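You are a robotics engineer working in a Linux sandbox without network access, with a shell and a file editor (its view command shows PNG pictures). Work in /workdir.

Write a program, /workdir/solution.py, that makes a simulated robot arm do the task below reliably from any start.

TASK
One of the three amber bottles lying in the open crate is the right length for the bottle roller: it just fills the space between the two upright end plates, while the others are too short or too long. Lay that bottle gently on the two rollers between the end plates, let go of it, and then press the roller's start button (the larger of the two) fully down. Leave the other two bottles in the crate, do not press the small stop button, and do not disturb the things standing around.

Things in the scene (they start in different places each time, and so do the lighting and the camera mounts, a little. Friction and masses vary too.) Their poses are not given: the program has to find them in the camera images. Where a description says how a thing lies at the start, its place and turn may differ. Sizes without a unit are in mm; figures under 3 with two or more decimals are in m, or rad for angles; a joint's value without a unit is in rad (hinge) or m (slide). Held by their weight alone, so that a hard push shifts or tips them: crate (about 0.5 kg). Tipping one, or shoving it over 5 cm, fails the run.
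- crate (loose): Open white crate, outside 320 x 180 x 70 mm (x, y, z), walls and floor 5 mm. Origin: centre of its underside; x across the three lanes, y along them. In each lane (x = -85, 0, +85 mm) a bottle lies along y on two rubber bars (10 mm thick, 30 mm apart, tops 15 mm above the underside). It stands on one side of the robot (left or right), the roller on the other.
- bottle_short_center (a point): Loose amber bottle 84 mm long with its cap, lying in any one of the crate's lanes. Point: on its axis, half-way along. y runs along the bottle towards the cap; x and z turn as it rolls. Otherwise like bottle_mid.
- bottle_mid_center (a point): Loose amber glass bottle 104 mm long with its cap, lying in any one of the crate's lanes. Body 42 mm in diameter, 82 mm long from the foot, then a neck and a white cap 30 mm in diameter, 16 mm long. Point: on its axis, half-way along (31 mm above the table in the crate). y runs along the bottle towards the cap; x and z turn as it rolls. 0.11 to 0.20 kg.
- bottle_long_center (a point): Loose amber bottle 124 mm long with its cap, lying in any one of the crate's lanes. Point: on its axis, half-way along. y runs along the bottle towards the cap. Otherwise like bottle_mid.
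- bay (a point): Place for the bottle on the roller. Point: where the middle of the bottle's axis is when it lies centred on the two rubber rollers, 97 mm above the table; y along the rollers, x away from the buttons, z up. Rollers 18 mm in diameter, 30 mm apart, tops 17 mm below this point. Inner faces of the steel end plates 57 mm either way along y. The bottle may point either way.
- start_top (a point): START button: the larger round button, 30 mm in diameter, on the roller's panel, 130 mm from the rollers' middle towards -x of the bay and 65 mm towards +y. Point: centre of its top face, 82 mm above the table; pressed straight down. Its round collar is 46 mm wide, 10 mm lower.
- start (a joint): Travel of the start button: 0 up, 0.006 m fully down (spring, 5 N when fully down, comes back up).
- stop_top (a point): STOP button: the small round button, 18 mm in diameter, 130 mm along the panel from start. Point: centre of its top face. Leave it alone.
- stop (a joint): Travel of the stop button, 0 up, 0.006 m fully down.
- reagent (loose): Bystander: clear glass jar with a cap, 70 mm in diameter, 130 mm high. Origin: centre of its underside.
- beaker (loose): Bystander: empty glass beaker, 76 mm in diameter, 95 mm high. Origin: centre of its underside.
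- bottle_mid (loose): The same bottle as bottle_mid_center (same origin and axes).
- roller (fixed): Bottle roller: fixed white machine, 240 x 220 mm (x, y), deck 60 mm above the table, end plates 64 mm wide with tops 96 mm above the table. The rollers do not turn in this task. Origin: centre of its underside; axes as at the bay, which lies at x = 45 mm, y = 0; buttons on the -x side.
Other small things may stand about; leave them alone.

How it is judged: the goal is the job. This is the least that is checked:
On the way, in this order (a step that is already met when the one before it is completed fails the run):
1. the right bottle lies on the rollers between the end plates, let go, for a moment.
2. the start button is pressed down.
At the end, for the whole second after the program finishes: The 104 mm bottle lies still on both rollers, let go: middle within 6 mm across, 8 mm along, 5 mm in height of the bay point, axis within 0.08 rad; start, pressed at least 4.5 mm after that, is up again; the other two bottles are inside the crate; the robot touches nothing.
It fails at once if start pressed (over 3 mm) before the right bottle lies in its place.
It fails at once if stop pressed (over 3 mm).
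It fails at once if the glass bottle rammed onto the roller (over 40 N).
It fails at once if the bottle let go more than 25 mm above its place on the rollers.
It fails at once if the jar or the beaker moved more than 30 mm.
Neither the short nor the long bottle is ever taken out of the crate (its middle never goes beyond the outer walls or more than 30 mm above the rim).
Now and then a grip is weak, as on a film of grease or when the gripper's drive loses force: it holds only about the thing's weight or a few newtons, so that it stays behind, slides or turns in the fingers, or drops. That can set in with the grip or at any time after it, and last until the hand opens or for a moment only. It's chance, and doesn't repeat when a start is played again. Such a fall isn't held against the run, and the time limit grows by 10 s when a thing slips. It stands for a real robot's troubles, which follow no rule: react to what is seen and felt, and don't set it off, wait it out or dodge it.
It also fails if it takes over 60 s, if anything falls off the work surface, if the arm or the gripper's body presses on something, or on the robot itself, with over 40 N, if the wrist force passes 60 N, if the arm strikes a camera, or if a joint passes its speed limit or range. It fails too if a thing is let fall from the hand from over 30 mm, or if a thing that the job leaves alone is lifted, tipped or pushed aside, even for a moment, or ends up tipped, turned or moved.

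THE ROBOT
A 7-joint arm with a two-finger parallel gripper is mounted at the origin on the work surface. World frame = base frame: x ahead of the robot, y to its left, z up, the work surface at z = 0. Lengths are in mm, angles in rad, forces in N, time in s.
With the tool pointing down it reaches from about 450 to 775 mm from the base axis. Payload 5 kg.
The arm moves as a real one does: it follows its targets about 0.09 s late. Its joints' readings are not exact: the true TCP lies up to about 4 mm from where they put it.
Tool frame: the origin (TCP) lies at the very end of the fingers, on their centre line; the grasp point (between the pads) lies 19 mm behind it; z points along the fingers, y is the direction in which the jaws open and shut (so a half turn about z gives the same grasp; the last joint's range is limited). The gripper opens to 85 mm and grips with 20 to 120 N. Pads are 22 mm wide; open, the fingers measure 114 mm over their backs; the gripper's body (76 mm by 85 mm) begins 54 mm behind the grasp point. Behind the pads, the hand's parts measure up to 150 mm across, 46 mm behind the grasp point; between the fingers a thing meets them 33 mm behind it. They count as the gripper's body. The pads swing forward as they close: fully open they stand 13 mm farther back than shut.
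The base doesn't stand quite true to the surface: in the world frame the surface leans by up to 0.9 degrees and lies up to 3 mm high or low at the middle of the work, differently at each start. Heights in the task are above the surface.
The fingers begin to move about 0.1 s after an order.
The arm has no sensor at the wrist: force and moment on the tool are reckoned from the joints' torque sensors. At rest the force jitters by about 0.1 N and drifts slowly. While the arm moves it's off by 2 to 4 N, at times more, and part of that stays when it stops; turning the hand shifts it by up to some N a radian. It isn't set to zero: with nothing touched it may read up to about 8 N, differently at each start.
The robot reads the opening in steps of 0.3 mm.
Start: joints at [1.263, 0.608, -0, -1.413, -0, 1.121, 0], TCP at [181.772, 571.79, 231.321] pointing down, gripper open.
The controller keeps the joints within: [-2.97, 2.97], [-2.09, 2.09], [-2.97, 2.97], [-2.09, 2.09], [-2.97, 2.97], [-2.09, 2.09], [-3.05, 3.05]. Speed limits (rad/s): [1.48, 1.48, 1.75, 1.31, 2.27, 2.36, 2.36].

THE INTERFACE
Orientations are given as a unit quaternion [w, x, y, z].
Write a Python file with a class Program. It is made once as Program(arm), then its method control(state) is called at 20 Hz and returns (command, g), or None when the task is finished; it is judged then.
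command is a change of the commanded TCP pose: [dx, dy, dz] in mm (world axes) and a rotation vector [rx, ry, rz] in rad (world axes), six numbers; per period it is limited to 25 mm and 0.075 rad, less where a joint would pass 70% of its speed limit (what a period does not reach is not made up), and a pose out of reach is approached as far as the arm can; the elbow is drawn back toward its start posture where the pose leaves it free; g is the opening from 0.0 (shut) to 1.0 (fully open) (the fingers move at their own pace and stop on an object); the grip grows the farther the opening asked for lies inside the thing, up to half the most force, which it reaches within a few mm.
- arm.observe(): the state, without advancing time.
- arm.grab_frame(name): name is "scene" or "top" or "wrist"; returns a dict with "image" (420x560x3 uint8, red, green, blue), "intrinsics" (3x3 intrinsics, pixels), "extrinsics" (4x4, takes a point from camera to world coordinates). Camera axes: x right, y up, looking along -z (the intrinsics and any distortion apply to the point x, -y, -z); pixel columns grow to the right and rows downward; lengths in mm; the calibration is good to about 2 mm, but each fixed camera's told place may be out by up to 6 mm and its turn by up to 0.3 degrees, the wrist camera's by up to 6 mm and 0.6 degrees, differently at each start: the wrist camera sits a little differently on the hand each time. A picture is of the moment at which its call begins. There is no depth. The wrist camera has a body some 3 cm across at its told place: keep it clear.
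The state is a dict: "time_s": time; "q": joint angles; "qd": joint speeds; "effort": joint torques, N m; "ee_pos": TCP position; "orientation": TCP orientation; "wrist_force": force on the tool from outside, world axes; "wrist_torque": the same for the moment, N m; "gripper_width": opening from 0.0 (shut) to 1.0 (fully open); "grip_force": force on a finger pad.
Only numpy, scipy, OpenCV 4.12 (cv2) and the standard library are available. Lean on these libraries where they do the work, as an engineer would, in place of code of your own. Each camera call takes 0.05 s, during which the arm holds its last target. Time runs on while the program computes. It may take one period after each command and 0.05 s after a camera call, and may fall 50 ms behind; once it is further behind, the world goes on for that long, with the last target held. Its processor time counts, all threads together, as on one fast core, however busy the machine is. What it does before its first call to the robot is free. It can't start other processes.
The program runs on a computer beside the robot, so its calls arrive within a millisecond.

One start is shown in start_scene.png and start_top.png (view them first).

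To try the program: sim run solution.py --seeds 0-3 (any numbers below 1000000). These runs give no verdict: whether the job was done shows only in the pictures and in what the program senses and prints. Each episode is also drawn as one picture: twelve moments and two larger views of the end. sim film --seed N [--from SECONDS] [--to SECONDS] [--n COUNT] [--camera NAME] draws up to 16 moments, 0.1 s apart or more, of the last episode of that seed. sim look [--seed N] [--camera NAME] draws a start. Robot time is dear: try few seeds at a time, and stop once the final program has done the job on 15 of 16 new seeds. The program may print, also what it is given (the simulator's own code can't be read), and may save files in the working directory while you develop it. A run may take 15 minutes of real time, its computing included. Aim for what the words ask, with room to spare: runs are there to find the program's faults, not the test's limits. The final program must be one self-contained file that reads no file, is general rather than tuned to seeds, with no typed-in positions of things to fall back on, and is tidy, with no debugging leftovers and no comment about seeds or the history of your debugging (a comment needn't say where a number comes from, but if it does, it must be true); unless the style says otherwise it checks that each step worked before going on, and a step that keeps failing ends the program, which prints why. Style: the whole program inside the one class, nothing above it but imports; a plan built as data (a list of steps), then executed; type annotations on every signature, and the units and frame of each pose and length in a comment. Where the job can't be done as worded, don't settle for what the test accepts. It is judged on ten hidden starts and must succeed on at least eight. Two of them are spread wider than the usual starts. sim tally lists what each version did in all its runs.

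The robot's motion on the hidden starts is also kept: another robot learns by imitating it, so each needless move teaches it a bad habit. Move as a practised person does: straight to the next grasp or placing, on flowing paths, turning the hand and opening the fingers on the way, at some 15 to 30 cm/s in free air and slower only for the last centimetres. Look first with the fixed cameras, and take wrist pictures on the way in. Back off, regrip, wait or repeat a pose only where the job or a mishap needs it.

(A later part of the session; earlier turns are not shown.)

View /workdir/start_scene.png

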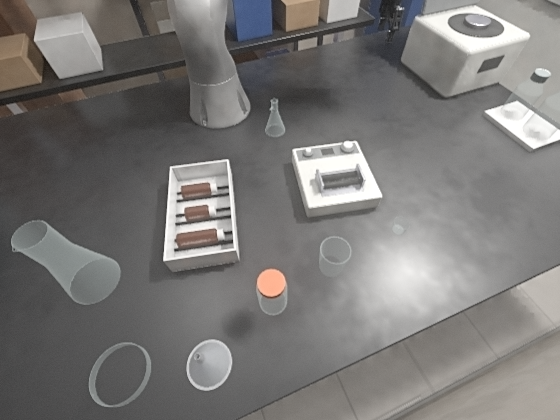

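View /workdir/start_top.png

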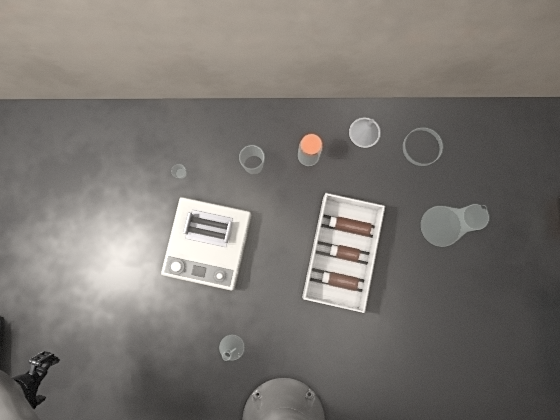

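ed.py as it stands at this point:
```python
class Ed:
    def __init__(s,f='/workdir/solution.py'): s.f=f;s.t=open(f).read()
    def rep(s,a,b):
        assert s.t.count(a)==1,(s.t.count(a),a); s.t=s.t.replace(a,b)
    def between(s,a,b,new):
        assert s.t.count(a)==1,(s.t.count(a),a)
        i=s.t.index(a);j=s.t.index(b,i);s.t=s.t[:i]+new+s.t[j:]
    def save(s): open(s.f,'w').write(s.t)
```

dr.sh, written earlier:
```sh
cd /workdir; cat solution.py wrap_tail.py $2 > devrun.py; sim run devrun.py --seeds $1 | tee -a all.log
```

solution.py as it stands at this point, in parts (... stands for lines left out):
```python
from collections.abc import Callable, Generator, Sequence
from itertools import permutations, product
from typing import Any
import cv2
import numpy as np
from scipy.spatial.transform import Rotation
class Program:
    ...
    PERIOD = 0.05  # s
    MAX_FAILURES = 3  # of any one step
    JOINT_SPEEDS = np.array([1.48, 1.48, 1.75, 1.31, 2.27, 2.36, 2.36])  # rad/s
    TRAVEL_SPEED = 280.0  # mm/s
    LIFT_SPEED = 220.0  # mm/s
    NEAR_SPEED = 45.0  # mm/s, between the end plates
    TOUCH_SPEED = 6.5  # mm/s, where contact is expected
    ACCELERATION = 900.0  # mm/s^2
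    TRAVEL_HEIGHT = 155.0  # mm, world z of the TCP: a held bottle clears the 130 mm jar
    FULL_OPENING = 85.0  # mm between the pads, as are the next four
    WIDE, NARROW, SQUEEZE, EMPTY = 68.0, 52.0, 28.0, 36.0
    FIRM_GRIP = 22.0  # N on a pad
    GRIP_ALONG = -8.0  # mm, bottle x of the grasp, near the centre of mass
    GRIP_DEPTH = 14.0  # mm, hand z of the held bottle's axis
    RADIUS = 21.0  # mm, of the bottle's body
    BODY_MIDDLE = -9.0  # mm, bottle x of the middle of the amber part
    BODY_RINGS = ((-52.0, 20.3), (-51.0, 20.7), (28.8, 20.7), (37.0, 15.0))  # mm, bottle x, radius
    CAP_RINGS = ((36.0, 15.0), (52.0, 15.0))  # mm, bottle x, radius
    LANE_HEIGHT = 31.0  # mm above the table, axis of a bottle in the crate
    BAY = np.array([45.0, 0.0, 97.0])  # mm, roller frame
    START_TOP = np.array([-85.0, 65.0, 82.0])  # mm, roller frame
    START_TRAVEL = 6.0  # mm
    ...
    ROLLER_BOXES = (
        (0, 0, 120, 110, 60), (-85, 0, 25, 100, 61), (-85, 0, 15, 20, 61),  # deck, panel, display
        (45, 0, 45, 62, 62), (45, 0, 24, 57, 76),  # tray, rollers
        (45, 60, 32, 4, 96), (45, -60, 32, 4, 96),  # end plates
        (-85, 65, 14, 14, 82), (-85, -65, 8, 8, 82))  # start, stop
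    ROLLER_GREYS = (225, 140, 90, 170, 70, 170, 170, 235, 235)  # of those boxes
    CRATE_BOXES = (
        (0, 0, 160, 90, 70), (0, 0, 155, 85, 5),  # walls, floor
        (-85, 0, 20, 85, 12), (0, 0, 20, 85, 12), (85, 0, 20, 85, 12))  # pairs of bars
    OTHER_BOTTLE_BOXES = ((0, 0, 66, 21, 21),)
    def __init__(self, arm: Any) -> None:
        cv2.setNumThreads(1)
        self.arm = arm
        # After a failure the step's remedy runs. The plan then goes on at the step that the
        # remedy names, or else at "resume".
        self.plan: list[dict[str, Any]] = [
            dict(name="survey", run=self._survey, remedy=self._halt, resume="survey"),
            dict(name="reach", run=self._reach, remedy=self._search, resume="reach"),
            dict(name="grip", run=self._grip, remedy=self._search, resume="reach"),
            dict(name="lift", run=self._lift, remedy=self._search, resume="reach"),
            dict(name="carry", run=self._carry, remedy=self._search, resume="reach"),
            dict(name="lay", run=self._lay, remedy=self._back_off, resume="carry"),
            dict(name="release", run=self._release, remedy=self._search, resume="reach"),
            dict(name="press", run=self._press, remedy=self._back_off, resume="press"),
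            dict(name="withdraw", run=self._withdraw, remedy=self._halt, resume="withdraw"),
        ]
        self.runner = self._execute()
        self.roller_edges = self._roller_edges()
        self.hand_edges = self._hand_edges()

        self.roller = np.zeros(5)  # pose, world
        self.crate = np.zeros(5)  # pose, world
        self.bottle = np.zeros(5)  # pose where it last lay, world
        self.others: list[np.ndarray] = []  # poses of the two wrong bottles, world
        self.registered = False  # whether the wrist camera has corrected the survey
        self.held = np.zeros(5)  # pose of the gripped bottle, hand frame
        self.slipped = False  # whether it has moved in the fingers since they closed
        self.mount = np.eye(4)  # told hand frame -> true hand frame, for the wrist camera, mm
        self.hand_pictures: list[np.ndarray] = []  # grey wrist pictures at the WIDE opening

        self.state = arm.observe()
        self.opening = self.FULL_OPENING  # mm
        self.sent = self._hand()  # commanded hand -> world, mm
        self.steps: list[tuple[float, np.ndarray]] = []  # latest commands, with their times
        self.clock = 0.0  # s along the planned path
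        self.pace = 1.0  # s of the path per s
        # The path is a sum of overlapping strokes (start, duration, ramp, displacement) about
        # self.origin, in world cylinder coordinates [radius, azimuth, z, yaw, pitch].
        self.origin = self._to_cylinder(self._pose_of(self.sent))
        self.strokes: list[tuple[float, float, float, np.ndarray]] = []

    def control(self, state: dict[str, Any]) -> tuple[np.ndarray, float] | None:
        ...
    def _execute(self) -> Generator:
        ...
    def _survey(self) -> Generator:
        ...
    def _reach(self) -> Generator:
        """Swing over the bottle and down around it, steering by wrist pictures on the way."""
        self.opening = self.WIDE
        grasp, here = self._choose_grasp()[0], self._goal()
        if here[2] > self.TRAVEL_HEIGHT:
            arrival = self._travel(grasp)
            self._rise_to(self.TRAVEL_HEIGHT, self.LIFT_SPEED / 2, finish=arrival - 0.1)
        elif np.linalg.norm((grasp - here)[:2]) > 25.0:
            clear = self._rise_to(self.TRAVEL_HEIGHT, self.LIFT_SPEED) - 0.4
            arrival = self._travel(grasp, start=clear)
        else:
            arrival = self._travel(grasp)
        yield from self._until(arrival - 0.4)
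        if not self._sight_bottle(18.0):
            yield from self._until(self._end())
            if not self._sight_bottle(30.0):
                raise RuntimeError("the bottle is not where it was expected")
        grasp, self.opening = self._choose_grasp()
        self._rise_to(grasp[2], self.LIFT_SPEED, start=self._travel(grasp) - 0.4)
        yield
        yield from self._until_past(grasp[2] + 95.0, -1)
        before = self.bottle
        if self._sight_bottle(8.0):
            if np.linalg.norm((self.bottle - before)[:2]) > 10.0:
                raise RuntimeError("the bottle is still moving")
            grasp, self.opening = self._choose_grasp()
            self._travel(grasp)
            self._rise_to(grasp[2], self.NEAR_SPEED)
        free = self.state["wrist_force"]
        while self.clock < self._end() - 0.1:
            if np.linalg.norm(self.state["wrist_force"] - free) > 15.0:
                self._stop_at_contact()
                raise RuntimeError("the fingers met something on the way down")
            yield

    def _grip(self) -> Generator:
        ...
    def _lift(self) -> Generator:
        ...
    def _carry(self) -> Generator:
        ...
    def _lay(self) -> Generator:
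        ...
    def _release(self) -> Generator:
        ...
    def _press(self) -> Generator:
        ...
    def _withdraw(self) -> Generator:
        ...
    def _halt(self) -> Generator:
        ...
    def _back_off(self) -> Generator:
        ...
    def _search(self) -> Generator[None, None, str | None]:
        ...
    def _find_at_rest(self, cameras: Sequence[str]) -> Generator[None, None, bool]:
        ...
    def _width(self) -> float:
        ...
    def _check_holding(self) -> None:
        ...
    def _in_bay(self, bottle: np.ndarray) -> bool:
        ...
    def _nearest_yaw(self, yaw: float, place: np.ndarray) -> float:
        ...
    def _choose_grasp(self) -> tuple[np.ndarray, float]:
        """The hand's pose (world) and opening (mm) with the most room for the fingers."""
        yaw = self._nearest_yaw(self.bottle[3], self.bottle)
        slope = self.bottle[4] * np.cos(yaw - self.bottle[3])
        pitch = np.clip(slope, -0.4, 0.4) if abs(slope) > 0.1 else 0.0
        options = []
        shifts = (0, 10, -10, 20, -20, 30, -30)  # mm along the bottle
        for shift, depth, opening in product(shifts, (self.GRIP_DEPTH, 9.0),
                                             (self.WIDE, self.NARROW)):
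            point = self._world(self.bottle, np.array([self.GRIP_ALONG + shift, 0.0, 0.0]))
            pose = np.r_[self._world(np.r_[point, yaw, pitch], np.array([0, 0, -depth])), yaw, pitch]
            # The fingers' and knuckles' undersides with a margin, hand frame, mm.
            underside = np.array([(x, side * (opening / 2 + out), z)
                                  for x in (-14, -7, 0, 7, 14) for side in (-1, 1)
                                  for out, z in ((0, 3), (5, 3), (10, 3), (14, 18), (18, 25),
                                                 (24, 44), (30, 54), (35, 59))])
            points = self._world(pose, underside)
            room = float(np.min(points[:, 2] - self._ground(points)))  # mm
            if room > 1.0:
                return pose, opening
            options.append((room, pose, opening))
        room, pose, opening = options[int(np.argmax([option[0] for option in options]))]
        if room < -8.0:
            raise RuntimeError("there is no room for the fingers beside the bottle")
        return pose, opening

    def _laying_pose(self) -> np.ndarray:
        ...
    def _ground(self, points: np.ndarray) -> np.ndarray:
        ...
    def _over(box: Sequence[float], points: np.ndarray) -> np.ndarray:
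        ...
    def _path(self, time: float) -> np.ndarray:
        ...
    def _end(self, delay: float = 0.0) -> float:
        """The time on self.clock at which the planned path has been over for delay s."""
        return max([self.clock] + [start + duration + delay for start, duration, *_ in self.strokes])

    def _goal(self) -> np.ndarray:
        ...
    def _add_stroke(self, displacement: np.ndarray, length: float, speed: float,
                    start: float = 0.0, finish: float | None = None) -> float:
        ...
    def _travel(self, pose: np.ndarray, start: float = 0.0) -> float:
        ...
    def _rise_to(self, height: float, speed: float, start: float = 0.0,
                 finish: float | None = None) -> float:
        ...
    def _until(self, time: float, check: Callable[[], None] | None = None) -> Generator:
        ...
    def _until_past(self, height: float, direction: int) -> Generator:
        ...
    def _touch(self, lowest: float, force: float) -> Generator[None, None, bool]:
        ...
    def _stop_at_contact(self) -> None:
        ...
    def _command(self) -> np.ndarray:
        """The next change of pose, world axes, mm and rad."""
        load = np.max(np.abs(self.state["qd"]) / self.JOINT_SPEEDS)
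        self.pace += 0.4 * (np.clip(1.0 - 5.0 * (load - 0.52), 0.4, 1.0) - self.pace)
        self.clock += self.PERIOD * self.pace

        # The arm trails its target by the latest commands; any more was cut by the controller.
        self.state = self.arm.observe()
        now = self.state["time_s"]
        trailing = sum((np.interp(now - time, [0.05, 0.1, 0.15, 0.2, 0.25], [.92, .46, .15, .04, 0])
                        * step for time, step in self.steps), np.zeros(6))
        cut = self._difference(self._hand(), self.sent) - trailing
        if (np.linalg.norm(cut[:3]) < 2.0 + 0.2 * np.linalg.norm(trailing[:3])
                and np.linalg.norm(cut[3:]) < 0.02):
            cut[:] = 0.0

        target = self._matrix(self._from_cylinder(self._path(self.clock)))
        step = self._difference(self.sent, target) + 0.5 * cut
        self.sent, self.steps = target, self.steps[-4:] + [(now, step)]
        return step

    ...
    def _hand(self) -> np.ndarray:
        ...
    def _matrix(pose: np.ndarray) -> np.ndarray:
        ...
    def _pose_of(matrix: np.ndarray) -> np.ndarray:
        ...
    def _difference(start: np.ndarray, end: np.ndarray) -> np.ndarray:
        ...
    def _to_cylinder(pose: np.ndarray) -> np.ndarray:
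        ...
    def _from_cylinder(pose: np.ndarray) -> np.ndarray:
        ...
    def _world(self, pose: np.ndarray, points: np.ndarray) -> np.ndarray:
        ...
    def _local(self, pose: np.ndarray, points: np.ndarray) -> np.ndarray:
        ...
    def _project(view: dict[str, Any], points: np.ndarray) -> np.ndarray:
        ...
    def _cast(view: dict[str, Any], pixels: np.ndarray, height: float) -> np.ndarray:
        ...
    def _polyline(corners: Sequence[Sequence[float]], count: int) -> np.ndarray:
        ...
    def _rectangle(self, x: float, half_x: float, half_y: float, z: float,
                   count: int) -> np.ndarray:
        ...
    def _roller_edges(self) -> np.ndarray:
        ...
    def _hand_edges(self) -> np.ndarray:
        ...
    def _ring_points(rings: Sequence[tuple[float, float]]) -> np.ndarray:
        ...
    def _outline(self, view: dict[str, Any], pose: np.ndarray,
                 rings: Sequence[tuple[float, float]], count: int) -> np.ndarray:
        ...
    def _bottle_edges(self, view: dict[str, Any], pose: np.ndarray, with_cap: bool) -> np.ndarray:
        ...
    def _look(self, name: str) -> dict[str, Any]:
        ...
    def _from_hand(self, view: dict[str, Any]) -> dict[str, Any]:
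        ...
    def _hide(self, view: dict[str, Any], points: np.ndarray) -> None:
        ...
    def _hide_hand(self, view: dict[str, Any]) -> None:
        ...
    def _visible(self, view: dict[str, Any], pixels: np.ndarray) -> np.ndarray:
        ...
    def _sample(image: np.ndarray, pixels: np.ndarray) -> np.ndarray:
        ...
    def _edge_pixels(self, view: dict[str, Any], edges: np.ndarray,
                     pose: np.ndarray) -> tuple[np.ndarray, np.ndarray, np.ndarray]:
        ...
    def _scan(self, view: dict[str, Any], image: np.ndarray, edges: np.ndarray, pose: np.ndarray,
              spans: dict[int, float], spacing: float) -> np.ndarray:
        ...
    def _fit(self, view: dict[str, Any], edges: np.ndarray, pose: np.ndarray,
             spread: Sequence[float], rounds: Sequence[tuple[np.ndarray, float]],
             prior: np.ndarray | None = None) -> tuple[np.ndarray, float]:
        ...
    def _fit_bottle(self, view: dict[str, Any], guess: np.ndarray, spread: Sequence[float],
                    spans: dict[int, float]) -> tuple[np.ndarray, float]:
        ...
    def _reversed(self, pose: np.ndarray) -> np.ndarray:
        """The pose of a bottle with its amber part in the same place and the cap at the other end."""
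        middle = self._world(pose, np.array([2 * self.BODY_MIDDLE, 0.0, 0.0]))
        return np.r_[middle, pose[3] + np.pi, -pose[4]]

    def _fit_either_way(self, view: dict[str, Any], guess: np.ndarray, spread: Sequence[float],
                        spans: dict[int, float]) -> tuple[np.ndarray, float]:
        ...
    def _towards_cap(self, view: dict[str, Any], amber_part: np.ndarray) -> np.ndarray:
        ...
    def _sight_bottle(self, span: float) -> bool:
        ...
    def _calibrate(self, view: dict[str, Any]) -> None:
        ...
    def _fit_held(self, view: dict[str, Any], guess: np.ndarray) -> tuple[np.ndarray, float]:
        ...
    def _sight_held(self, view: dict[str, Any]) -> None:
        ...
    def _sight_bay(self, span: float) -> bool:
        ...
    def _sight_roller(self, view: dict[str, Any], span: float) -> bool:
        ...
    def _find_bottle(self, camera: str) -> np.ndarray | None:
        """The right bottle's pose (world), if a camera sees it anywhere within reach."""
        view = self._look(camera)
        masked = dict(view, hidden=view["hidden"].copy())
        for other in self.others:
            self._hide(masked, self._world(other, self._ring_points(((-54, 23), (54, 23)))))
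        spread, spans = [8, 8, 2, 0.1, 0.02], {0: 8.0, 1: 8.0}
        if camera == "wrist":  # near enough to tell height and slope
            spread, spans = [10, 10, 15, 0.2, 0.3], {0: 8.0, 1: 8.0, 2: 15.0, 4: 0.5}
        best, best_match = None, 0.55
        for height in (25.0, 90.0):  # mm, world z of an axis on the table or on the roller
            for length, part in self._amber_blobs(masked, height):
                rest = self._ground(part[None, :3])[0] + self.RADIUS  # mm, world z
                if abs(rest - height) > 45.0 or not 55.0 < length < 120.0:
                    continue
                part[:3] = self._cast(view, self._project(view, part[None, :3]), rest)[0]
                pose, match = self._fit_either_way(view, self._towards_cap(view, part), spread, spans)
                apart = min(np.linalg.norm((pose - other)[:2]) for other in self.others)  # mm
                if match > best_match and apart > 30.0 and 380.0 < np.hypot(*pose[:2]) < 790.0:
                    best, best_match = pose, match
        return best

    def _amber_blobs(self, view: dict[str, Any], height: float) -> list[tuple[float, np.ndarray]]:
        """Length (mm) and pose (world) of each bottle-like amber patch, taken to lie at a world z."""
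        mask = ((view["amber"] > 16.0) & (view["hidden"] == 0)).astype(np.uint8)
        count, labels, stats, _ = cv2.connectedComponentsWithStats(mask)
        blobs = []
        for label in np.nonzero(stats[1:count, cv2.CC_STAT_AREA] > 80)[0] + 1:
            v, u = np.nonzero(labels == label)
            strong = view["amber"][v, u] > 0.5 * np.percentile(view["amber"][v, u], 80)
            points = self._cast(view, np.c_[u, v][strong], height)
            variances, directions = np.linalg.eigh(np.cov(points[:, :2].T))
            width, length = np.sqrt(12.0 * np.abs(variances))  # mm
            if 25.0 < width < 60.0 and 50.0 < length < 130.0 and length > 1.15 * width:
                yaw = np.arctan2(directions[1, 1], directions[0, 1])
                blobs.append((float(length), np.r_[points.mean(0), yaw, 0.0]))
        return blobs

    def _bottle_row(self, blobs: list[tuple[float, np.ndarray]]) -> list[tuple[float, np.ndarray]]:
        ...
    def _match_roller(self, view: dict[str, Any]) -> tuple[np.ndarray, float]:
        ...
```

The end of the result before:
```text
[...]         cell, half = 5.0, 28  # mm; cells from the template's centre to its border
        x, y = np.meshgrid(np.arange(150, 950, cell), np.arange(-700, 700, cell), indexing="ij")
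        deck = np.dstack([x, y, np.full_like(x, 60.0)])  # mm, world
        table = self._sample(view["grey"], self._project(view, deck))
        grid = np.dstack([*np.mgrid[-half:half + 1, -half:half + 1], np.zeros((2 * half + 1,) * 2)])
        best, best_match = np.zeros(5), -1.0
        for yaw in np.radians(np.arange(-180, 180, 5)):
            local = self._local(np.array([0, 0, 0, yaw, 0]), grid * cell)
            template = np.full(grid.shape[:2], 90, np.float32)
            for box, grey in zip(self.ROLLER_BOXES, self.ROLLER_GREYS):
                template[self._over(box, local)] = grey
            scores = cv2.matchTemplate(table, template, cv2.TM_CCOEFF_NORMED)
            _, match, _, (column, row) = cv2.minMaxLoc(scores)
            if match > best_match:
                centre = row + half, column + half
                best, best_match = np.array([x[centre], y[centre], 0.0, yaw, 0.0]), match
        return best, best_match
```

```bash
cd /workdir; python3 - <<'E'
from ed import Ed
e=Ed()
e.rep('"""The pose of a bottle with its amber part in the same place and the cap at the other end."""','"""The pose that keeps the amber part in place and has the cap at the other end."""')
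e.rep('"""Length (mm) and pose (world) of each bottle-like amber patch, taken to lie at a world z."""','"""Length (mm) and pose (world) of each bottle-like amber patch, if at this world z."""')
e.rep("                pose, match = self._fit_either_way(view, self._towards_cap(view, part), spread, spans)\n","                guess = self._towards_cap(view, part)\n                pose, match = self._fit_either_way(view, guess, spread, spans)\n")
e.rep("            pose = np.r_[self._world(np.r_[point, yaw, pitch], np.array([0, 0, -depth])), yaw, pitch]\n","            tcp = self._world(np.r_[point, yaw, pitch], np.array([0.0, 0.0, -depth]))  # mm, world\n            pose = np.r_[tcp, yaw, pitch]\n")
e.between("        trailing = sum(","        cut =",'''        ages, owed = [0.05, 0.1, 0.15, 0.2, 0.25], [0.92, 0.46, 0.15, 0.04, 0.0]  # s; shares
        trailing = sum((np.interp(now - time, ages, owed) * step for time, step in self.steps),
                       np.zeros(6))
''')
e.save()
t=open('solution.py').read().replace('self.steps','self.commands');open('solution.py','w').write(t)
E
awk 'length>100{print FILENAME": "FNR}' solution.py
cat > o1.py <<'E'

Logged=Program
class Program(Logged):
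    once=True
    def _laying_pose(s):
        p=super()._laying_pose()
        if s.once: p[:3]=s._world(p,np.array([-9.,0,0]));p[2]+=17
        return p
    def _search(s):
        s.once=False;return (yield from super()._search())
E
bash dr.sh 15-16 o1.py; sed -n 290,400p solution.py
```

```text
solution.py: 440
seed 15: ran (18.72 s, 0.12 s of it while the program computed)
  peaks (forces smoothed over 0.04 s; joint_speed as a share of its limit): {'wrist_N': 23.12, 'joint_speed': 0.57}
  printed:
      2.0 bottle True [410.09 214.39  26.02   1.34   0.  ] moved [-1.55 -4.66 -4.98  0.    0.  ] z 177
      2.5 bottle True [410.81 219.07  28.82   1.34   0.  ] moved [ 0.72  4.68  2.8  -0.   -0.  ] z 95
      3.4 held [ 8.47  0.4  16.56 -0.01 -0.01] 0.88 z 15 grip 58
      3.8 held [ 8.17  0.28 15.53 -0.   -0.02] 0.88 z 53 grip 61
      6.1 held [ 8.55  0.15 15.03  0.   -0.  ] 0.87 z 155 grip 61
          bay True moved [3.35 2.04 0.35 0.   0.  ]
      6.5 held [ 8.37  0.22 15.2   0.   -0.01] 0.82 z 130 grip 61
          bay True moved [ 0.21  2.49 -1.61 -0.   -0.01]
      7.4 contact in lay: dz 4.8
      placed [-0.52 -7.99  9.27] [ 0.   -0.28  0.71]
    7.6 s: release failed: the bottle does not lie in the bay
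      placed [ -0.74 -23.75  15.56] [0.02 0.2  0.65]
      placed [-0.27 -8.23  8.26] [-0.   -0.25  0.67]
      8.4 find wrist [ 594.27 -236.71   98.73    7.78   -0.25]
      placed [ -0.94 -23.38  14.78] [0.02 0.17 0.52]
      placed [-0.41 -8.13  7.05] [-0.   -0.22  0.66]
      8.6 find wrist [ 594.14 -236.61   97.51    7.78   -0.22]
      9.2 bottle True [ 593.93 -236.77   97.98    7.78   -0.24] moved [-0.2  -0.17  0.47 -0.   -0.02] z 150
      9.3 bottle True [ 593.95 -236.43   98.02    7.78   -0.21] moved [0.01 0.34 0.04 0.   0.03] z 150
      10.3 held [ 8.17 -0.01 13.07 -0.   -0.05] 0.71 z 86 grip 61
      10.7 held [ 7.79  0.3  13.95 -0.01 -0.08] 0.79 z 124 grip 60
      11.5 held [ 8.19  0.08 13.17 -0.01 -0.05] 0.88 z 155 grip 60
          bay True moved [0.32 0.88 0.4  0.   0.  ]
      12.0 held [ 7.97  0.38 14.03 -0.01 -0.07] 0.86 z 117 grip 61
          bay True moved [-0.11 -0.94 -1.57 -0.   -0.  ]
      13.5 contact in lay: dz 0.7
      placed [-1.06 -0.23  5.38] [ 0.01 -0.01  0.78]
      16.6 contact in press: dz 0.2
    17.4 s: the bottle lies on the rollers and start was pressed
    survey@0.0 reach@0.1 grip@3.0 lift@3.4 carry@3.8 lay@6.1 release@7.4 reach@8.7 grip@9.9 lift@10.3 carry@10.7 lay@11.5 release@13.5 press@14.1 withdraw@16.7
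    mount [-0.73 -5.75 -4.52] roller [ 549.8  -225.08   -6.1    -4.48   -0.44] id 43716a
seed 16: ran (20.32 s, 0.12 s of it while the program computed)
  peaks (forces smoothed over 0.04 s; joint_speed as a share of its limit): {'wrist_N': 21.43, 'joint_speed': 0.45}
  printed:
      4.1 bottle True [ 686.22 -208.92   35.02    1.49   -0.  ] moved [ 5.81 14.9   4.02 -0.   -0.  ] z 178
      4.6 bottle True [ 685.25 -211.16   31.99    1.49   -0.03] moved [-0.97 -2.24 -3.03  0.   -0.03] z 106
      5.5 held [ 8.37  0.21 15.69 -0.   -0.02] 0.88 z 18 grip 60
      5.9 held [ 8.36  0.19 15.26 -0.   -0.02] 0.93 z 57 grip 61
      7.9 held [ 8.37  0.35 15.7  -0.   -0.02] 0.88 z 155 grip 61
          bay True moved [-4.23 -5.32 -3.83  0.   -0.01]
      8.2 held [ 8.35  0.16 15.18  0.   -0.01] 0.9 z 136 grip 61
          bay True moved [-0.08 -0.19 -0.08 -0.   -0.  ]
      9.2 contact in lay: dz 3.6
      placed [-1.3  -8.03 11.31] [ 0.01 -0.32  0.77]
    9.6 s: release failed: the bottle does not lie in the bay
      placed [-0.16 -8.09  6.67] [-0.01 -0.25  0.87]
      placed [ -1.12 -22.7   15.82] [0.02 0.18 0.77]
      10.2 find wrist [593.88 198.99 103.38   1.75  -0.25]
      placed [ -1.08 -22.06  15.91] [0.02 0.14 0.73]
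      placed [-0.02 -8.06  6.19] [-0.   -0.24  0.87]
      10.4 find wrist [594.01 199.04 102.89   8.03  -0.24]
      11.1 bottle True [593.65 199.15 103.41   8.04  -0.23] moved [-0.36  0.11  0.52  0.    0.01] z 157
      11.2 bottle True [593.58 199.25 103.54   8.03  -0.23] moved [-0.07  0.1   0.12 -0.   -0.  ] z 156
      12.1 held [ 7.56  0.48 14.81 -0.01 -0.07] 0.8 z 92 grip 61
      12.6 held [ 7.73  0.31 13.78 -0.01 -0.05] 0.78 z 130 grip 60
      13.4 held [ 7.65  0.25 13.46 -0.   -0.05] 0.9 z 155 grip 60
          bay True moved [-0.17  0.25 -0.37  0.   -0.  ]
      13.9 held [ 7.75  0.38 13.93 -0.01 -0.05] 0.93 z 118 grip 61
          bay True moved [ 0.01 -0.05  0.27 -0.   -0.  ]
      15.1 contact in lay: dz 2.3
      placed [-0.35  0.63  0.32] [ 0.   -0.    0.78]
      18.2 contact in press: dz -0.4
    19.0 s: the bottle lies on the rollers and start was pressed
    survey@0.0 reach@0.1 grip@5.1 lift@5.5 carry@5.9 lay@7.9 release@9.2 reach@10.5 grip@11.7 lift@12.1 carry@12.6 lay@13.4 release@15.1 press@15.7 withdraw@18.3
    mount [ 3.1  -1.27 -5.15] roller [547.37 199.32   0.35   9.92  -0.59] id 2cc7e2
seed 15 drawn, picture: /workdir/pics/film_39_15.png
seed 16 drawn, picture: /workdir/pics/film_39_16.png
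2 run
        near = self._rise_to(top[2] - 0.5, self.LIFT_SPEED * 0.6, start=arrival - 0.4)
        yield from self._until(near - 0.1)
        bottom = top[2] - self.START_TRAVEL  # mm, world z
        stopped = yield from self._touch(bottom - 9.0, 8.0)
        if not stopped or self.state["ee_pos"][2] > bottom + 5.0:
            raise RuntimeError("the button's stop was not felt at the expected depth")
        yield from self._until(self.clock + 0.1)

    def _withdraw(self) -> Generator:
        """Rise clear of the button."""
        height = self.state["ee_pos"][2] + 45.0  # mm, world z
        yield from self._until(self._rise_to(height, self.LIFT_SPEED) + 0.1)
        if self.state["ee_pos"][2] < height - 20.0:
            raise RuntimeError("the hand did not rise")

    # --------------------------------------------------------------- remedies

    def _halt(self) -> Generator:
        """Brake smoothly and drop the rest of the path."""
        ramp = 0.2  # s
        here = self._path(self.clock)
        velocity = (here - self._path(self.clock - 0.01)) / 0.01
        self.strokes = [(self.clock - ramp, 2 * ramp, ramp, velocity * ramp)]
        self.origin = here - velocity * ramp / 2
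        yield from self._until(self.clock + ramp)

    def _back_off(self) -> Generator:
        yield from self._halt()
        yield from self._until(self._rise_to(self.TRAVEL_HEIGHT, self.LIFT_SPEED) - 0.3)

    def _search(self) -> Generator[None, None, str | None]:
        """Find the bottle again: from where the hand is, or else with the arm swung aside.
        Names the press step if it turns out to lie in the bay."""
        self.opening = max(self.opening, self.NARROW)
        yield from self._halt()
        height = max(self.bottle[2] + 60.0, self._goal()[2])  # mm, world z
        yield from self._until(self._rise_to(height, self.LIFT_SPEED) - 0.2)
        if (yield from self._find_at_rest(("wrist",))):
            seen = self._sight_roller(self._look("wrist"), 12.0)
            return "press" if seen and self._in_bay(self.bottle) else None
        if (yield from self._find_at_rest(("scene", "top"))):
            return None
        aside = self._to_cylinder(self._goal())
        aside[[0, 1, 4]] = 560.0, np.copysign(0.95, aside[1]), 0.0
        clear = self._rise_to(280.0, self.LIFT_SPEED) - 0.5
        yield from self._until(self._travel(self._from_cylinder(aside), start=clear))
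        if (yield from self._find_at_rest(("top", "scene"))):
            return None
        raise RuntimeError("the bottle cannot be found")

    def _find_at_rest(self, cameras: Sequence[str]) -> Generator[None, None, bool]:
        """Watch the bottle with the first camera that sees it, until it lies still."""
        for camera in cameras:
            earlier, deadline = None, self.clock + 4.0
            while (pose := self._find_bottle(camera)) is not None:
                moved = np.inf if earlier is None else np.linalg.norm((pose - earlier)[:2])  # mm
                if moved < 3.0 or self.clock > deadline:
                    self.bottle = pose
                    return True
                earlier = pose
                yield from self._until(self.clock + 0.15)
        return False

    # ---------------------------------------------------- grasping and laying

    def _width(self) -> float:
        """The opening between the pads, mm."""
        return self.state["gripper_width"] * self.FULL_OPENING

    def _check_holding(self) -> None:
        if self._width() < self.EMPTY:
            raise RuntimeError("the bottle slipped out of the fingers")

    def _in_bay(self, bottle: np.ndarray) -> bool:
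        """Whether a bottle with this pose (world) lies on both rollers between the plates."""
        offset = np.abs(self._local(self.roller, bottle[:3]) - self.BAY)  # mm, roller frame
        skew = max(abs(np.cos(bottle[3] - self.roller[3])), abs(bottle[4]))
        return bool(np.all(offset < [5.0, 7.0, 6.0]) and skew < 0.08)

    def _nearest_yaw(self, yaw: float, place: np.ndarray) -> float:
        """Of the hand's yaws along a line, the nearest one the last joint allows at place."""
        azimuth = np.arctan2(place[1], place[0])
        options = yaw % np.pi + np.pi * np.arange(-2, 2)
        options = options[np.abs(options - azimuth) < 2.7]
        return float(options[np.argmin(np.abs(options - self._goal()[3]))])

    def _choose_grasp(self) -> tuple[np.ndarray, float]:
        """The hand's pose (world) and opening (mm) with the most room for the fingers."""
        yaw = self._nearest_yaw(self.bottle[3], self.bottle)
        slope = self.bottle[4] * np.cos(yaw - self.bottle[3])
        pitch = np.clip(slope, -0.4, 0.4) if abs(slope) > 0.1 else 0.0
        options = []
        shifts = (0, 10, -10, 20, -20, 30, -30)  # mm along the bottle
        for shift, depth, opening in product(shifts, (self.GRIP_DEPTH, 9.0),
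                                             (self.WIDE, self.NARROW)):
            point = self._world(self.bottle, np.array([self.GRIP_ALONG + shift, 0.0, 0.0]))
            tcp = self._world(np.r_[point, yaw, pitch], np.array([0.0, 0.0, -depth]))  # mm, world
            pose = np.r_[tcp, yaw, pitch]
            # The fingers' and knuckles' undersides with a margin, hand frame, mm.
            underside = np.array([(x, side * (opening / 2 + out), z)
                                  for x in (-14, -7, 0, 7, 14) for side in (-1, 1)
                                  for out, z in ((0, 3), (5, 3), (10, 3), (14, 18), (18, 25),
                                                 (24, 44), (30, 54), (35, 59))])
            points = self._world(pose, underside)
            room = float(np.min(points[:, 2] - self._ground(points)))  # mm
            if room > 1.0:
                return pose, opening
            options.append((room, pose, opening))
        room, pose, opening = options[int(np.argmax([option[0] for option in options]))]
        if room < -8.0:
            raise RuntimeError("there is no room for the fingers beside the bottle")
```

```bash
cd /workdir; python3 - <<'E'
from ed import Ed
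e=Ed()
e.rep("offset < [5.0, 7.0, 6.0]","offset < [5.0, 7.0, 8.0]")
e.rep("if not self._sight_bottle(18.0):","if not self._sight_bottle(22.0):")
e.rep('"""The hand\'s pose (world) and opening (mm) with the most room for the fingers."""','"""The hand\'s pose (world) and opening (mm) that leave the fingers room by the bottle."""')
e.rep("return max([self.clock] + [start + duration + delay for start, duration, *_ in self.strokes])","ends = [start + duration + delay for start, duration, _, _ in self.strokes]\n        return max([self.clock] + ends)")
e.rep("aside[[0, 1, 4]] = 560.0, np.copysign(0.95, aside[1]), 0.0","aside[[0, 1, 4]] = 560.0, np.copysign(0.95, aside[1]), 0.0  # world radius, azimuth, pitch")
e.rep("    def _back_off(self) -> Generator:\n","    def _back_off(self) -> Generator:\n        \"\"\"Rise to the travel height, ready for another try.\"\"\"\n")
e.save()
E
awk 'length>100{print FILENAME": "FNR}' solution.py; sim run solution.py --seeds 100-107
```

```text
seed 100: ran (12.97 s, 0.12 s of it while the program computed)
  peaks (forces smoothed over 0.04 s; joint_speed as a share of its limit): {'wrist_N': 24.33, 'joint_speed': 0.56}
  printed:
    11.7 s: the bottle lies on the rollers and start was pressed
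seed 101: ran (14.37 s, 0.12 s of it while the program computed)
  peaks (forces smoothed over 0.04 s; joint_speed as a share of its limit): {'wrist_N': 22.4, 'joint_speed': 0.39}
  printed:
    13.1 s: the bottle lies on the rollers and start was pressed
seed 102: ran (13.17 s, 0.12 s of it while the program computed)
  peaks (forces smoothed over 0.04 s; joint_speed as a share of its limit): {'wrist_N': 24.13, 'joint_speed': 0.55}
  printed:
    11.9 s: the bottle lies on the rollers and start was pressed
seed 103: ran (13.97 s, 0.12 s of it while the program computed)
  peaks (forces smoothed over 0.04 s; joint_speed as a share of its limit): {'wrist_N': 16.42, 'joint_speed': 0.42}
  printed:
    12.7 s: the bottle lies on the rollers and start was pressed
seed 104: ran (22.37 s, 0.12 s of it while the program computed)
  peaks (forces smoothed over 0.04 s; joint_speed as a share of its limit): {'wrist_N': 23.98, 'joint_speed': 0.58}
  printed:
    8.4 s: release failed: the bottle does not lie in the bay
    12.9 s: lift failed: the grip gave way, so the bottle was put back
    21.1 s: the bottle lies on the rollers and start was pressed
seed 105: ran (13.37 s, 0.12 s of it while the program computed)
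  peaks (forces smoothed over 0.04 s; joint_speed as a share of its limit): {'wrist_N': 21.6, 'joint_speed': 0.55}
  printed:
    12.1 s: the bottle lies on the rollers and start was pressed
seed 106: ran (16.52 s, 0.12 s of it while the program computed)
  peaks (forces smoothed over 0.04 s; joint_speed as a share of its limit): {'wrist_N': 16.05, 'joint_speed': 0.36}
  printed:
    5.3 s: lift failed: the grip gave way, so the bottle was put back
    15.2 s: the bottle lies on the rollers and start was pressed
seed 107: ran (13.22 s, 0.12 s of it while the program computed)
  peaks (forces smoothed over 0.04 s; joint_speed as a share of its limit): {'wrist_N': 20.21, 'joint_speed': 0.55}
  printed:
    11.9 s: the bottle lies on the rollers and start was pressed
seed 100 drawn, picture: /workdir/pics/film_47_100.png
seed 101 drawn, picture: /workdir/pics/film_47_101.png
seed 102 drawn, picture: /workdir/pics/film_47_102.png
seed 103 drawn, picture: /workdir/pics/film_47_103.png
seed 104 drawn, picture: /workdir/pics/film_47_104.png
seed 105 drawn, picture: /workdir/pics/film_47_105.png
seed 106 drawn, picture: /workdir/pics/film_47_106.png
seed 107 drawn, picture: /workdir/pics/film_47_107.png
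8 run
```

```bash
cd /workdir; sim film --seed 104 --from 6.2 --to 9.2 --n 16 --camera wrist; python3 - <<'E'
import cv2,numpy as np
ims=[cv2.imread(f'pics/film_47_{i}.png')[675:] for i in range(100,108)]
cv2.imwrite('z.png',np.vstack([np.hstack(ims[i:i+2]) for i in range(0,8,2)]))
E
ls -t pics | head -1
```

View /workdir/z.png

```text
picture: /workdir/pics/part_1_104.png
part_1_104.png
```

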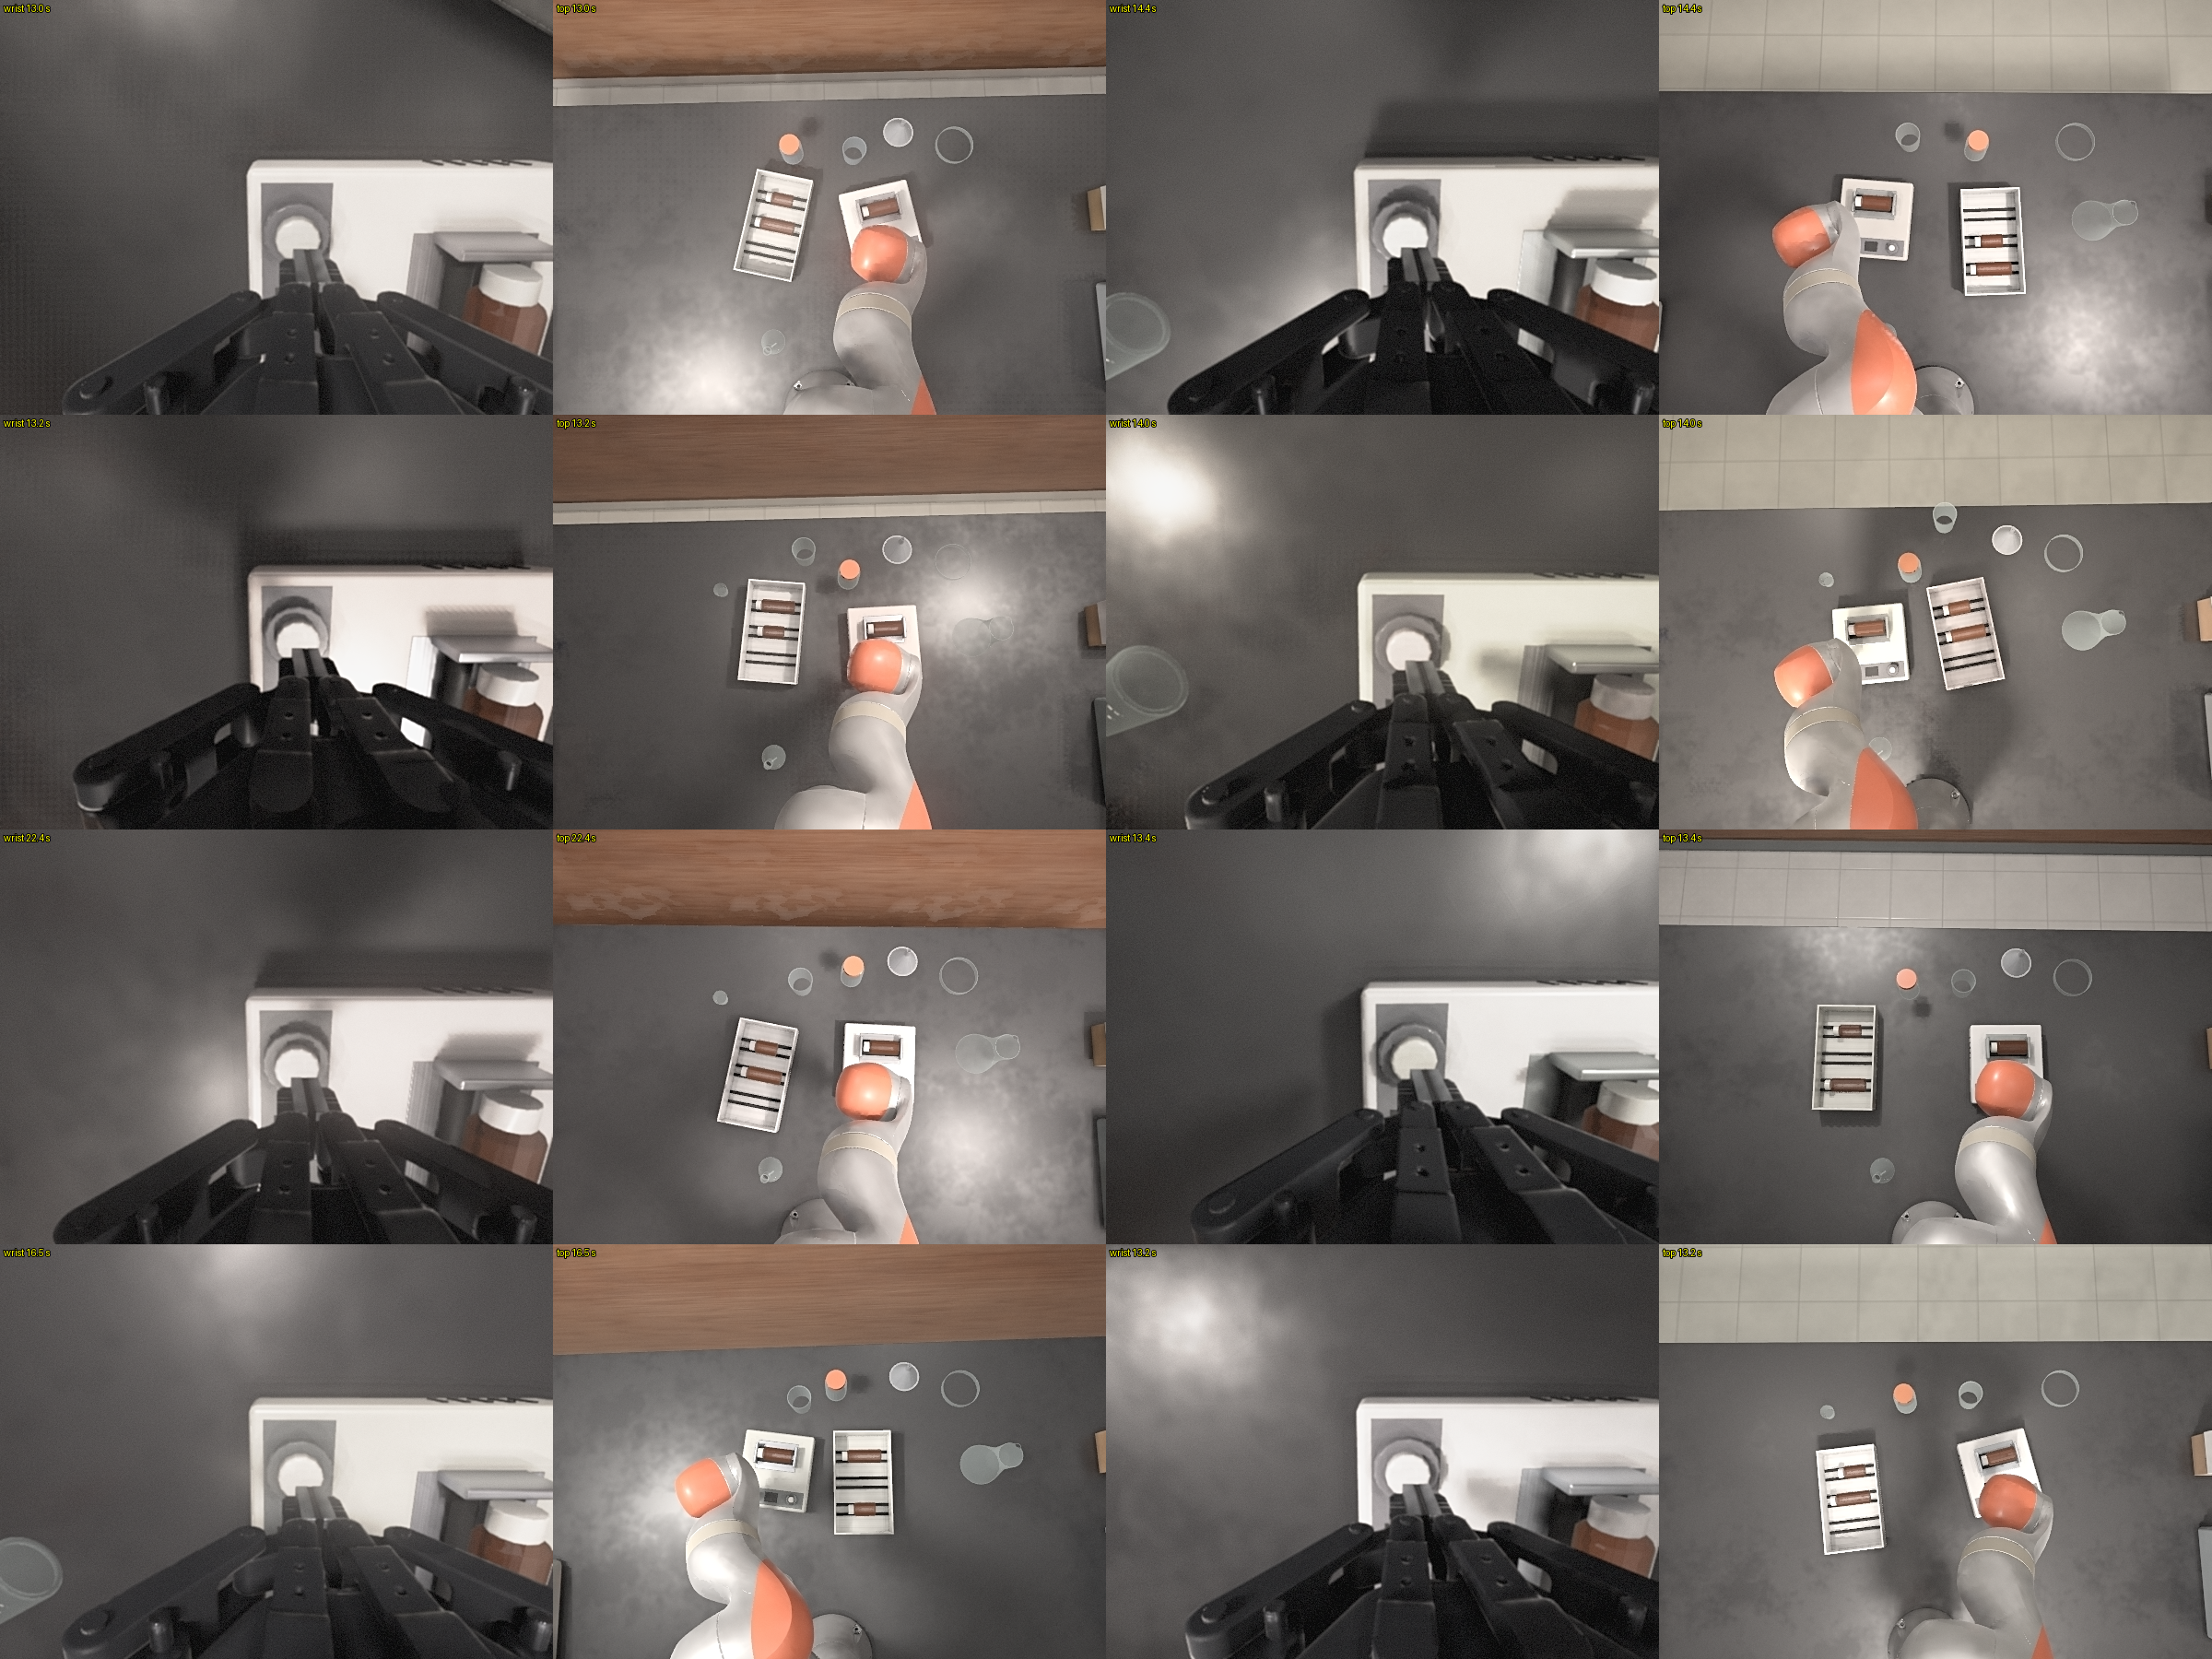

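View /workdir/pics/part_1_104.png

```bash
cd /workdir; bash dr.sh 104
```

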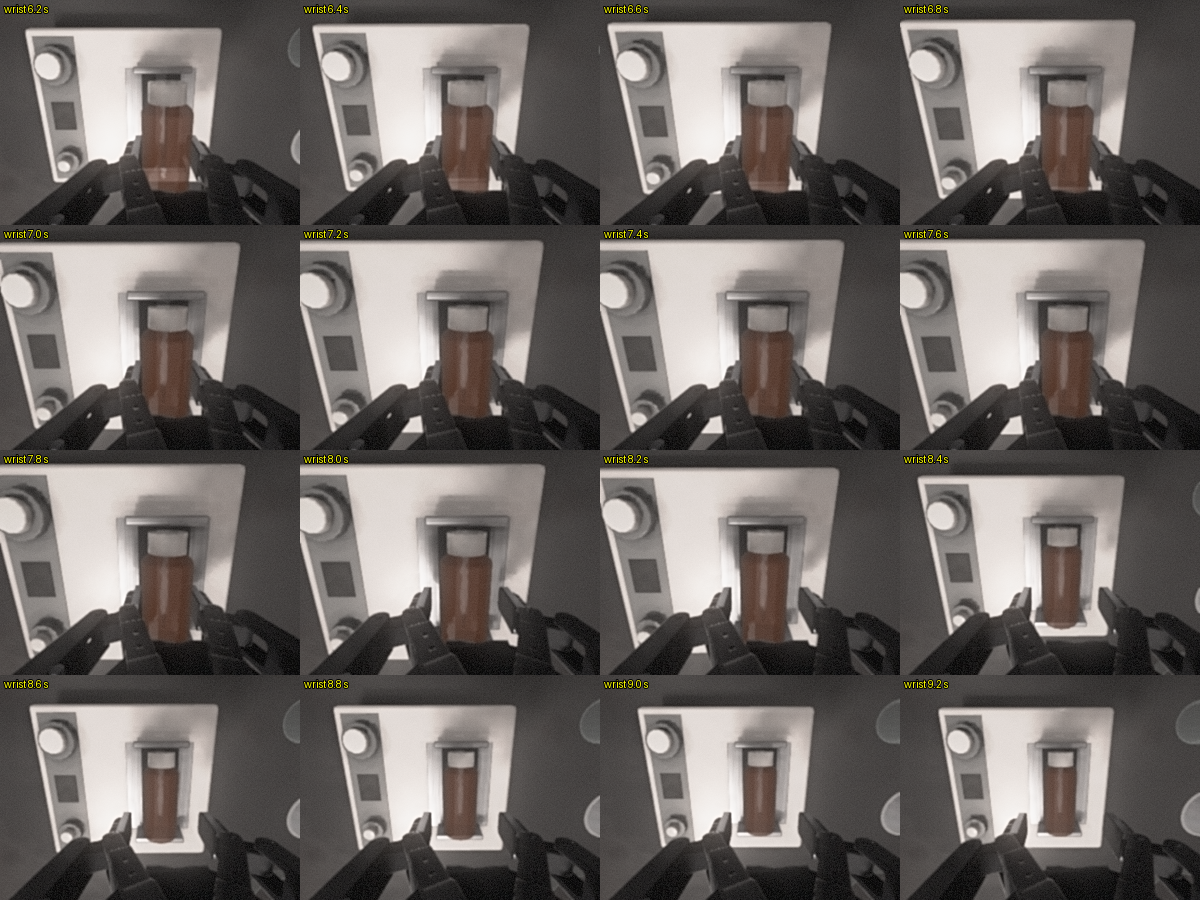

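```text
seed 104: ran (22.22 s, 0.12 s of it while the program computed)
  peaks (forces smoothed over 0.04 s; joint_speed as a share of its limit): {'wrist_N': 24.55, 'joint_speed': 0.58}
  printed:
      2.0 bottle True [417.31 202.05  30.3    1.39   0.  ] moved [ 5.53  2.29 -0.7  -0.01  0.  ] z 179
      2.6 bottle True [417.41 201.55  29.81   1.38  -0.02] moved [ 0.1  -0.5  -0.5  -0.01 -0.02] z 95
      3.4 held [ 8.31  0.34 17.16 -0.   -0.01] 0.84 z 16 grip 59
      3.9 held [ 8.31  0.24 16.5  -0.   -0.01] 0.82 z 55 grip 61
      5.8 held [ 8.26  0.06 15.92 -0.   -0.  ] 0.87 z 155 grip 25
          bay True moved [ 1.39 -0.11 -1.87 -0.   -0.  ]
      6.4 held [ 8.4   0.21 16.28 -0.   -0.  ] 0.86 z 112 grip 25
          bay True moved [-0.07 -0.21  0.28 -0.   -0.01]
      7.7 contact in lay: dz 1.3
      placed [-1.6   3.01  5.  ] [-0.01  0.08  0.78]
    8.4 s: release failed: the bottle does not lie in the bay
      placed [ -1.74 -19.56   1.97] [-0.   -0.16  0.69]
      placed [-1.81  4.16  7.78] [-0.    0.13  0.82]
      8.8 find wrist [ 585.19 -172.98  101.98    7.81    0.13]
      placed [ -1.39 -19.72   3.3 ] [ 0.01 -0.17  0.66]
      placed [-1.81  4.33  8.51] [-0.    0.13  0.83]
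      9.0 find wrist [ 585.21 -172.81  102.71    7.81    0.13]
      9.4 bottle True [ 585.07 -172.86  104.03    7.82    0.13] moved [-0.14 -0.05  1.32  0.    0.  ] z 154
      9.5 bottle True [ 585.03 -172.87  104.39    7.81    0.14] moved [-0.05 -0.01  0.36 -0.    0.01] z 154
      10.4 held [ 3.69  1.25  9.39 -0.   -0.13] 0.8 z 90 grip 60
      10.9 held [ 2.3   0.2   4.62 -0.   -0.15] 0.93 z 127 grip 61
      11.1 held [ 2.25  0.15  3.37 -0.   -0.13] 0.91 z 151 grip 61
    12.9 s: lift failed: the grip gave way, so the bottle was put back
      13.7 find wrist [ 585.07 -174.05  101.78    7.82    0.13]
      13.9 find wrist [ 584.98 -172.98  104.71    7.82    0.17]
      14.0 bottle True [ 585.05 -172.91  104.42    7.82    0.17] moved [ 0.08  0.06 -0.28  0.    0.  ] z 164
      14.1 bottle True [ 585.07 -173.17  104.14    7.81    0.16] moved [ 0.02 -0.26 -0.28 -0.   -0.01] z 164
      15.1 held [ 2.67  0.66  7.95 -0.01 -0.2 ] 0.79 z 90 grip 60
      15.5 held [ 2.43  0.29  6.1  -0.01 -0.19] 0.85 z 127 grip 61
      15.7 held [ 2.33  0.28  5.4  -0.01 -0.19] 0.89 z 144 grip 61
          bay True moved [-0.14 -0.2   0.14 -0.   -0.  ]
      16.1 held [ 2.23  0.71  7.3  -0.01 -0.21] 0.83 z 124 grip 61
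          bay True moved [ 0.07 -0.19  0.17 -0.    0.  ]
      17.0 contact in lay: dz 4.5
      placed [-1.49  0.33  4.09] [ 0.02 -0.05  0.9 ]
      20.1 contact in press: dz -0.1
    20.9 s: the bottle lies on the rollers and start was pressed
    survey@0.0 reach@0.1 grip@3.0 lift@3.4 carry@3.9 lay@5.8 release@7.7 reach@9.0 grip@10.0 lift@10.4 reach@14.0 grip@14.7 lift@15.1 carry@15.5 lay@15.7 release@17.0 press@17.5 withdraw@20.2
    mount [ 3.02 -1.99 -2.99] roller [ 541.16 -175.11   -1.41   -2.35   -0.41] id c97308
seed 104 drawn, picture: /workdir/pics/film_48_104.png
1 run
```

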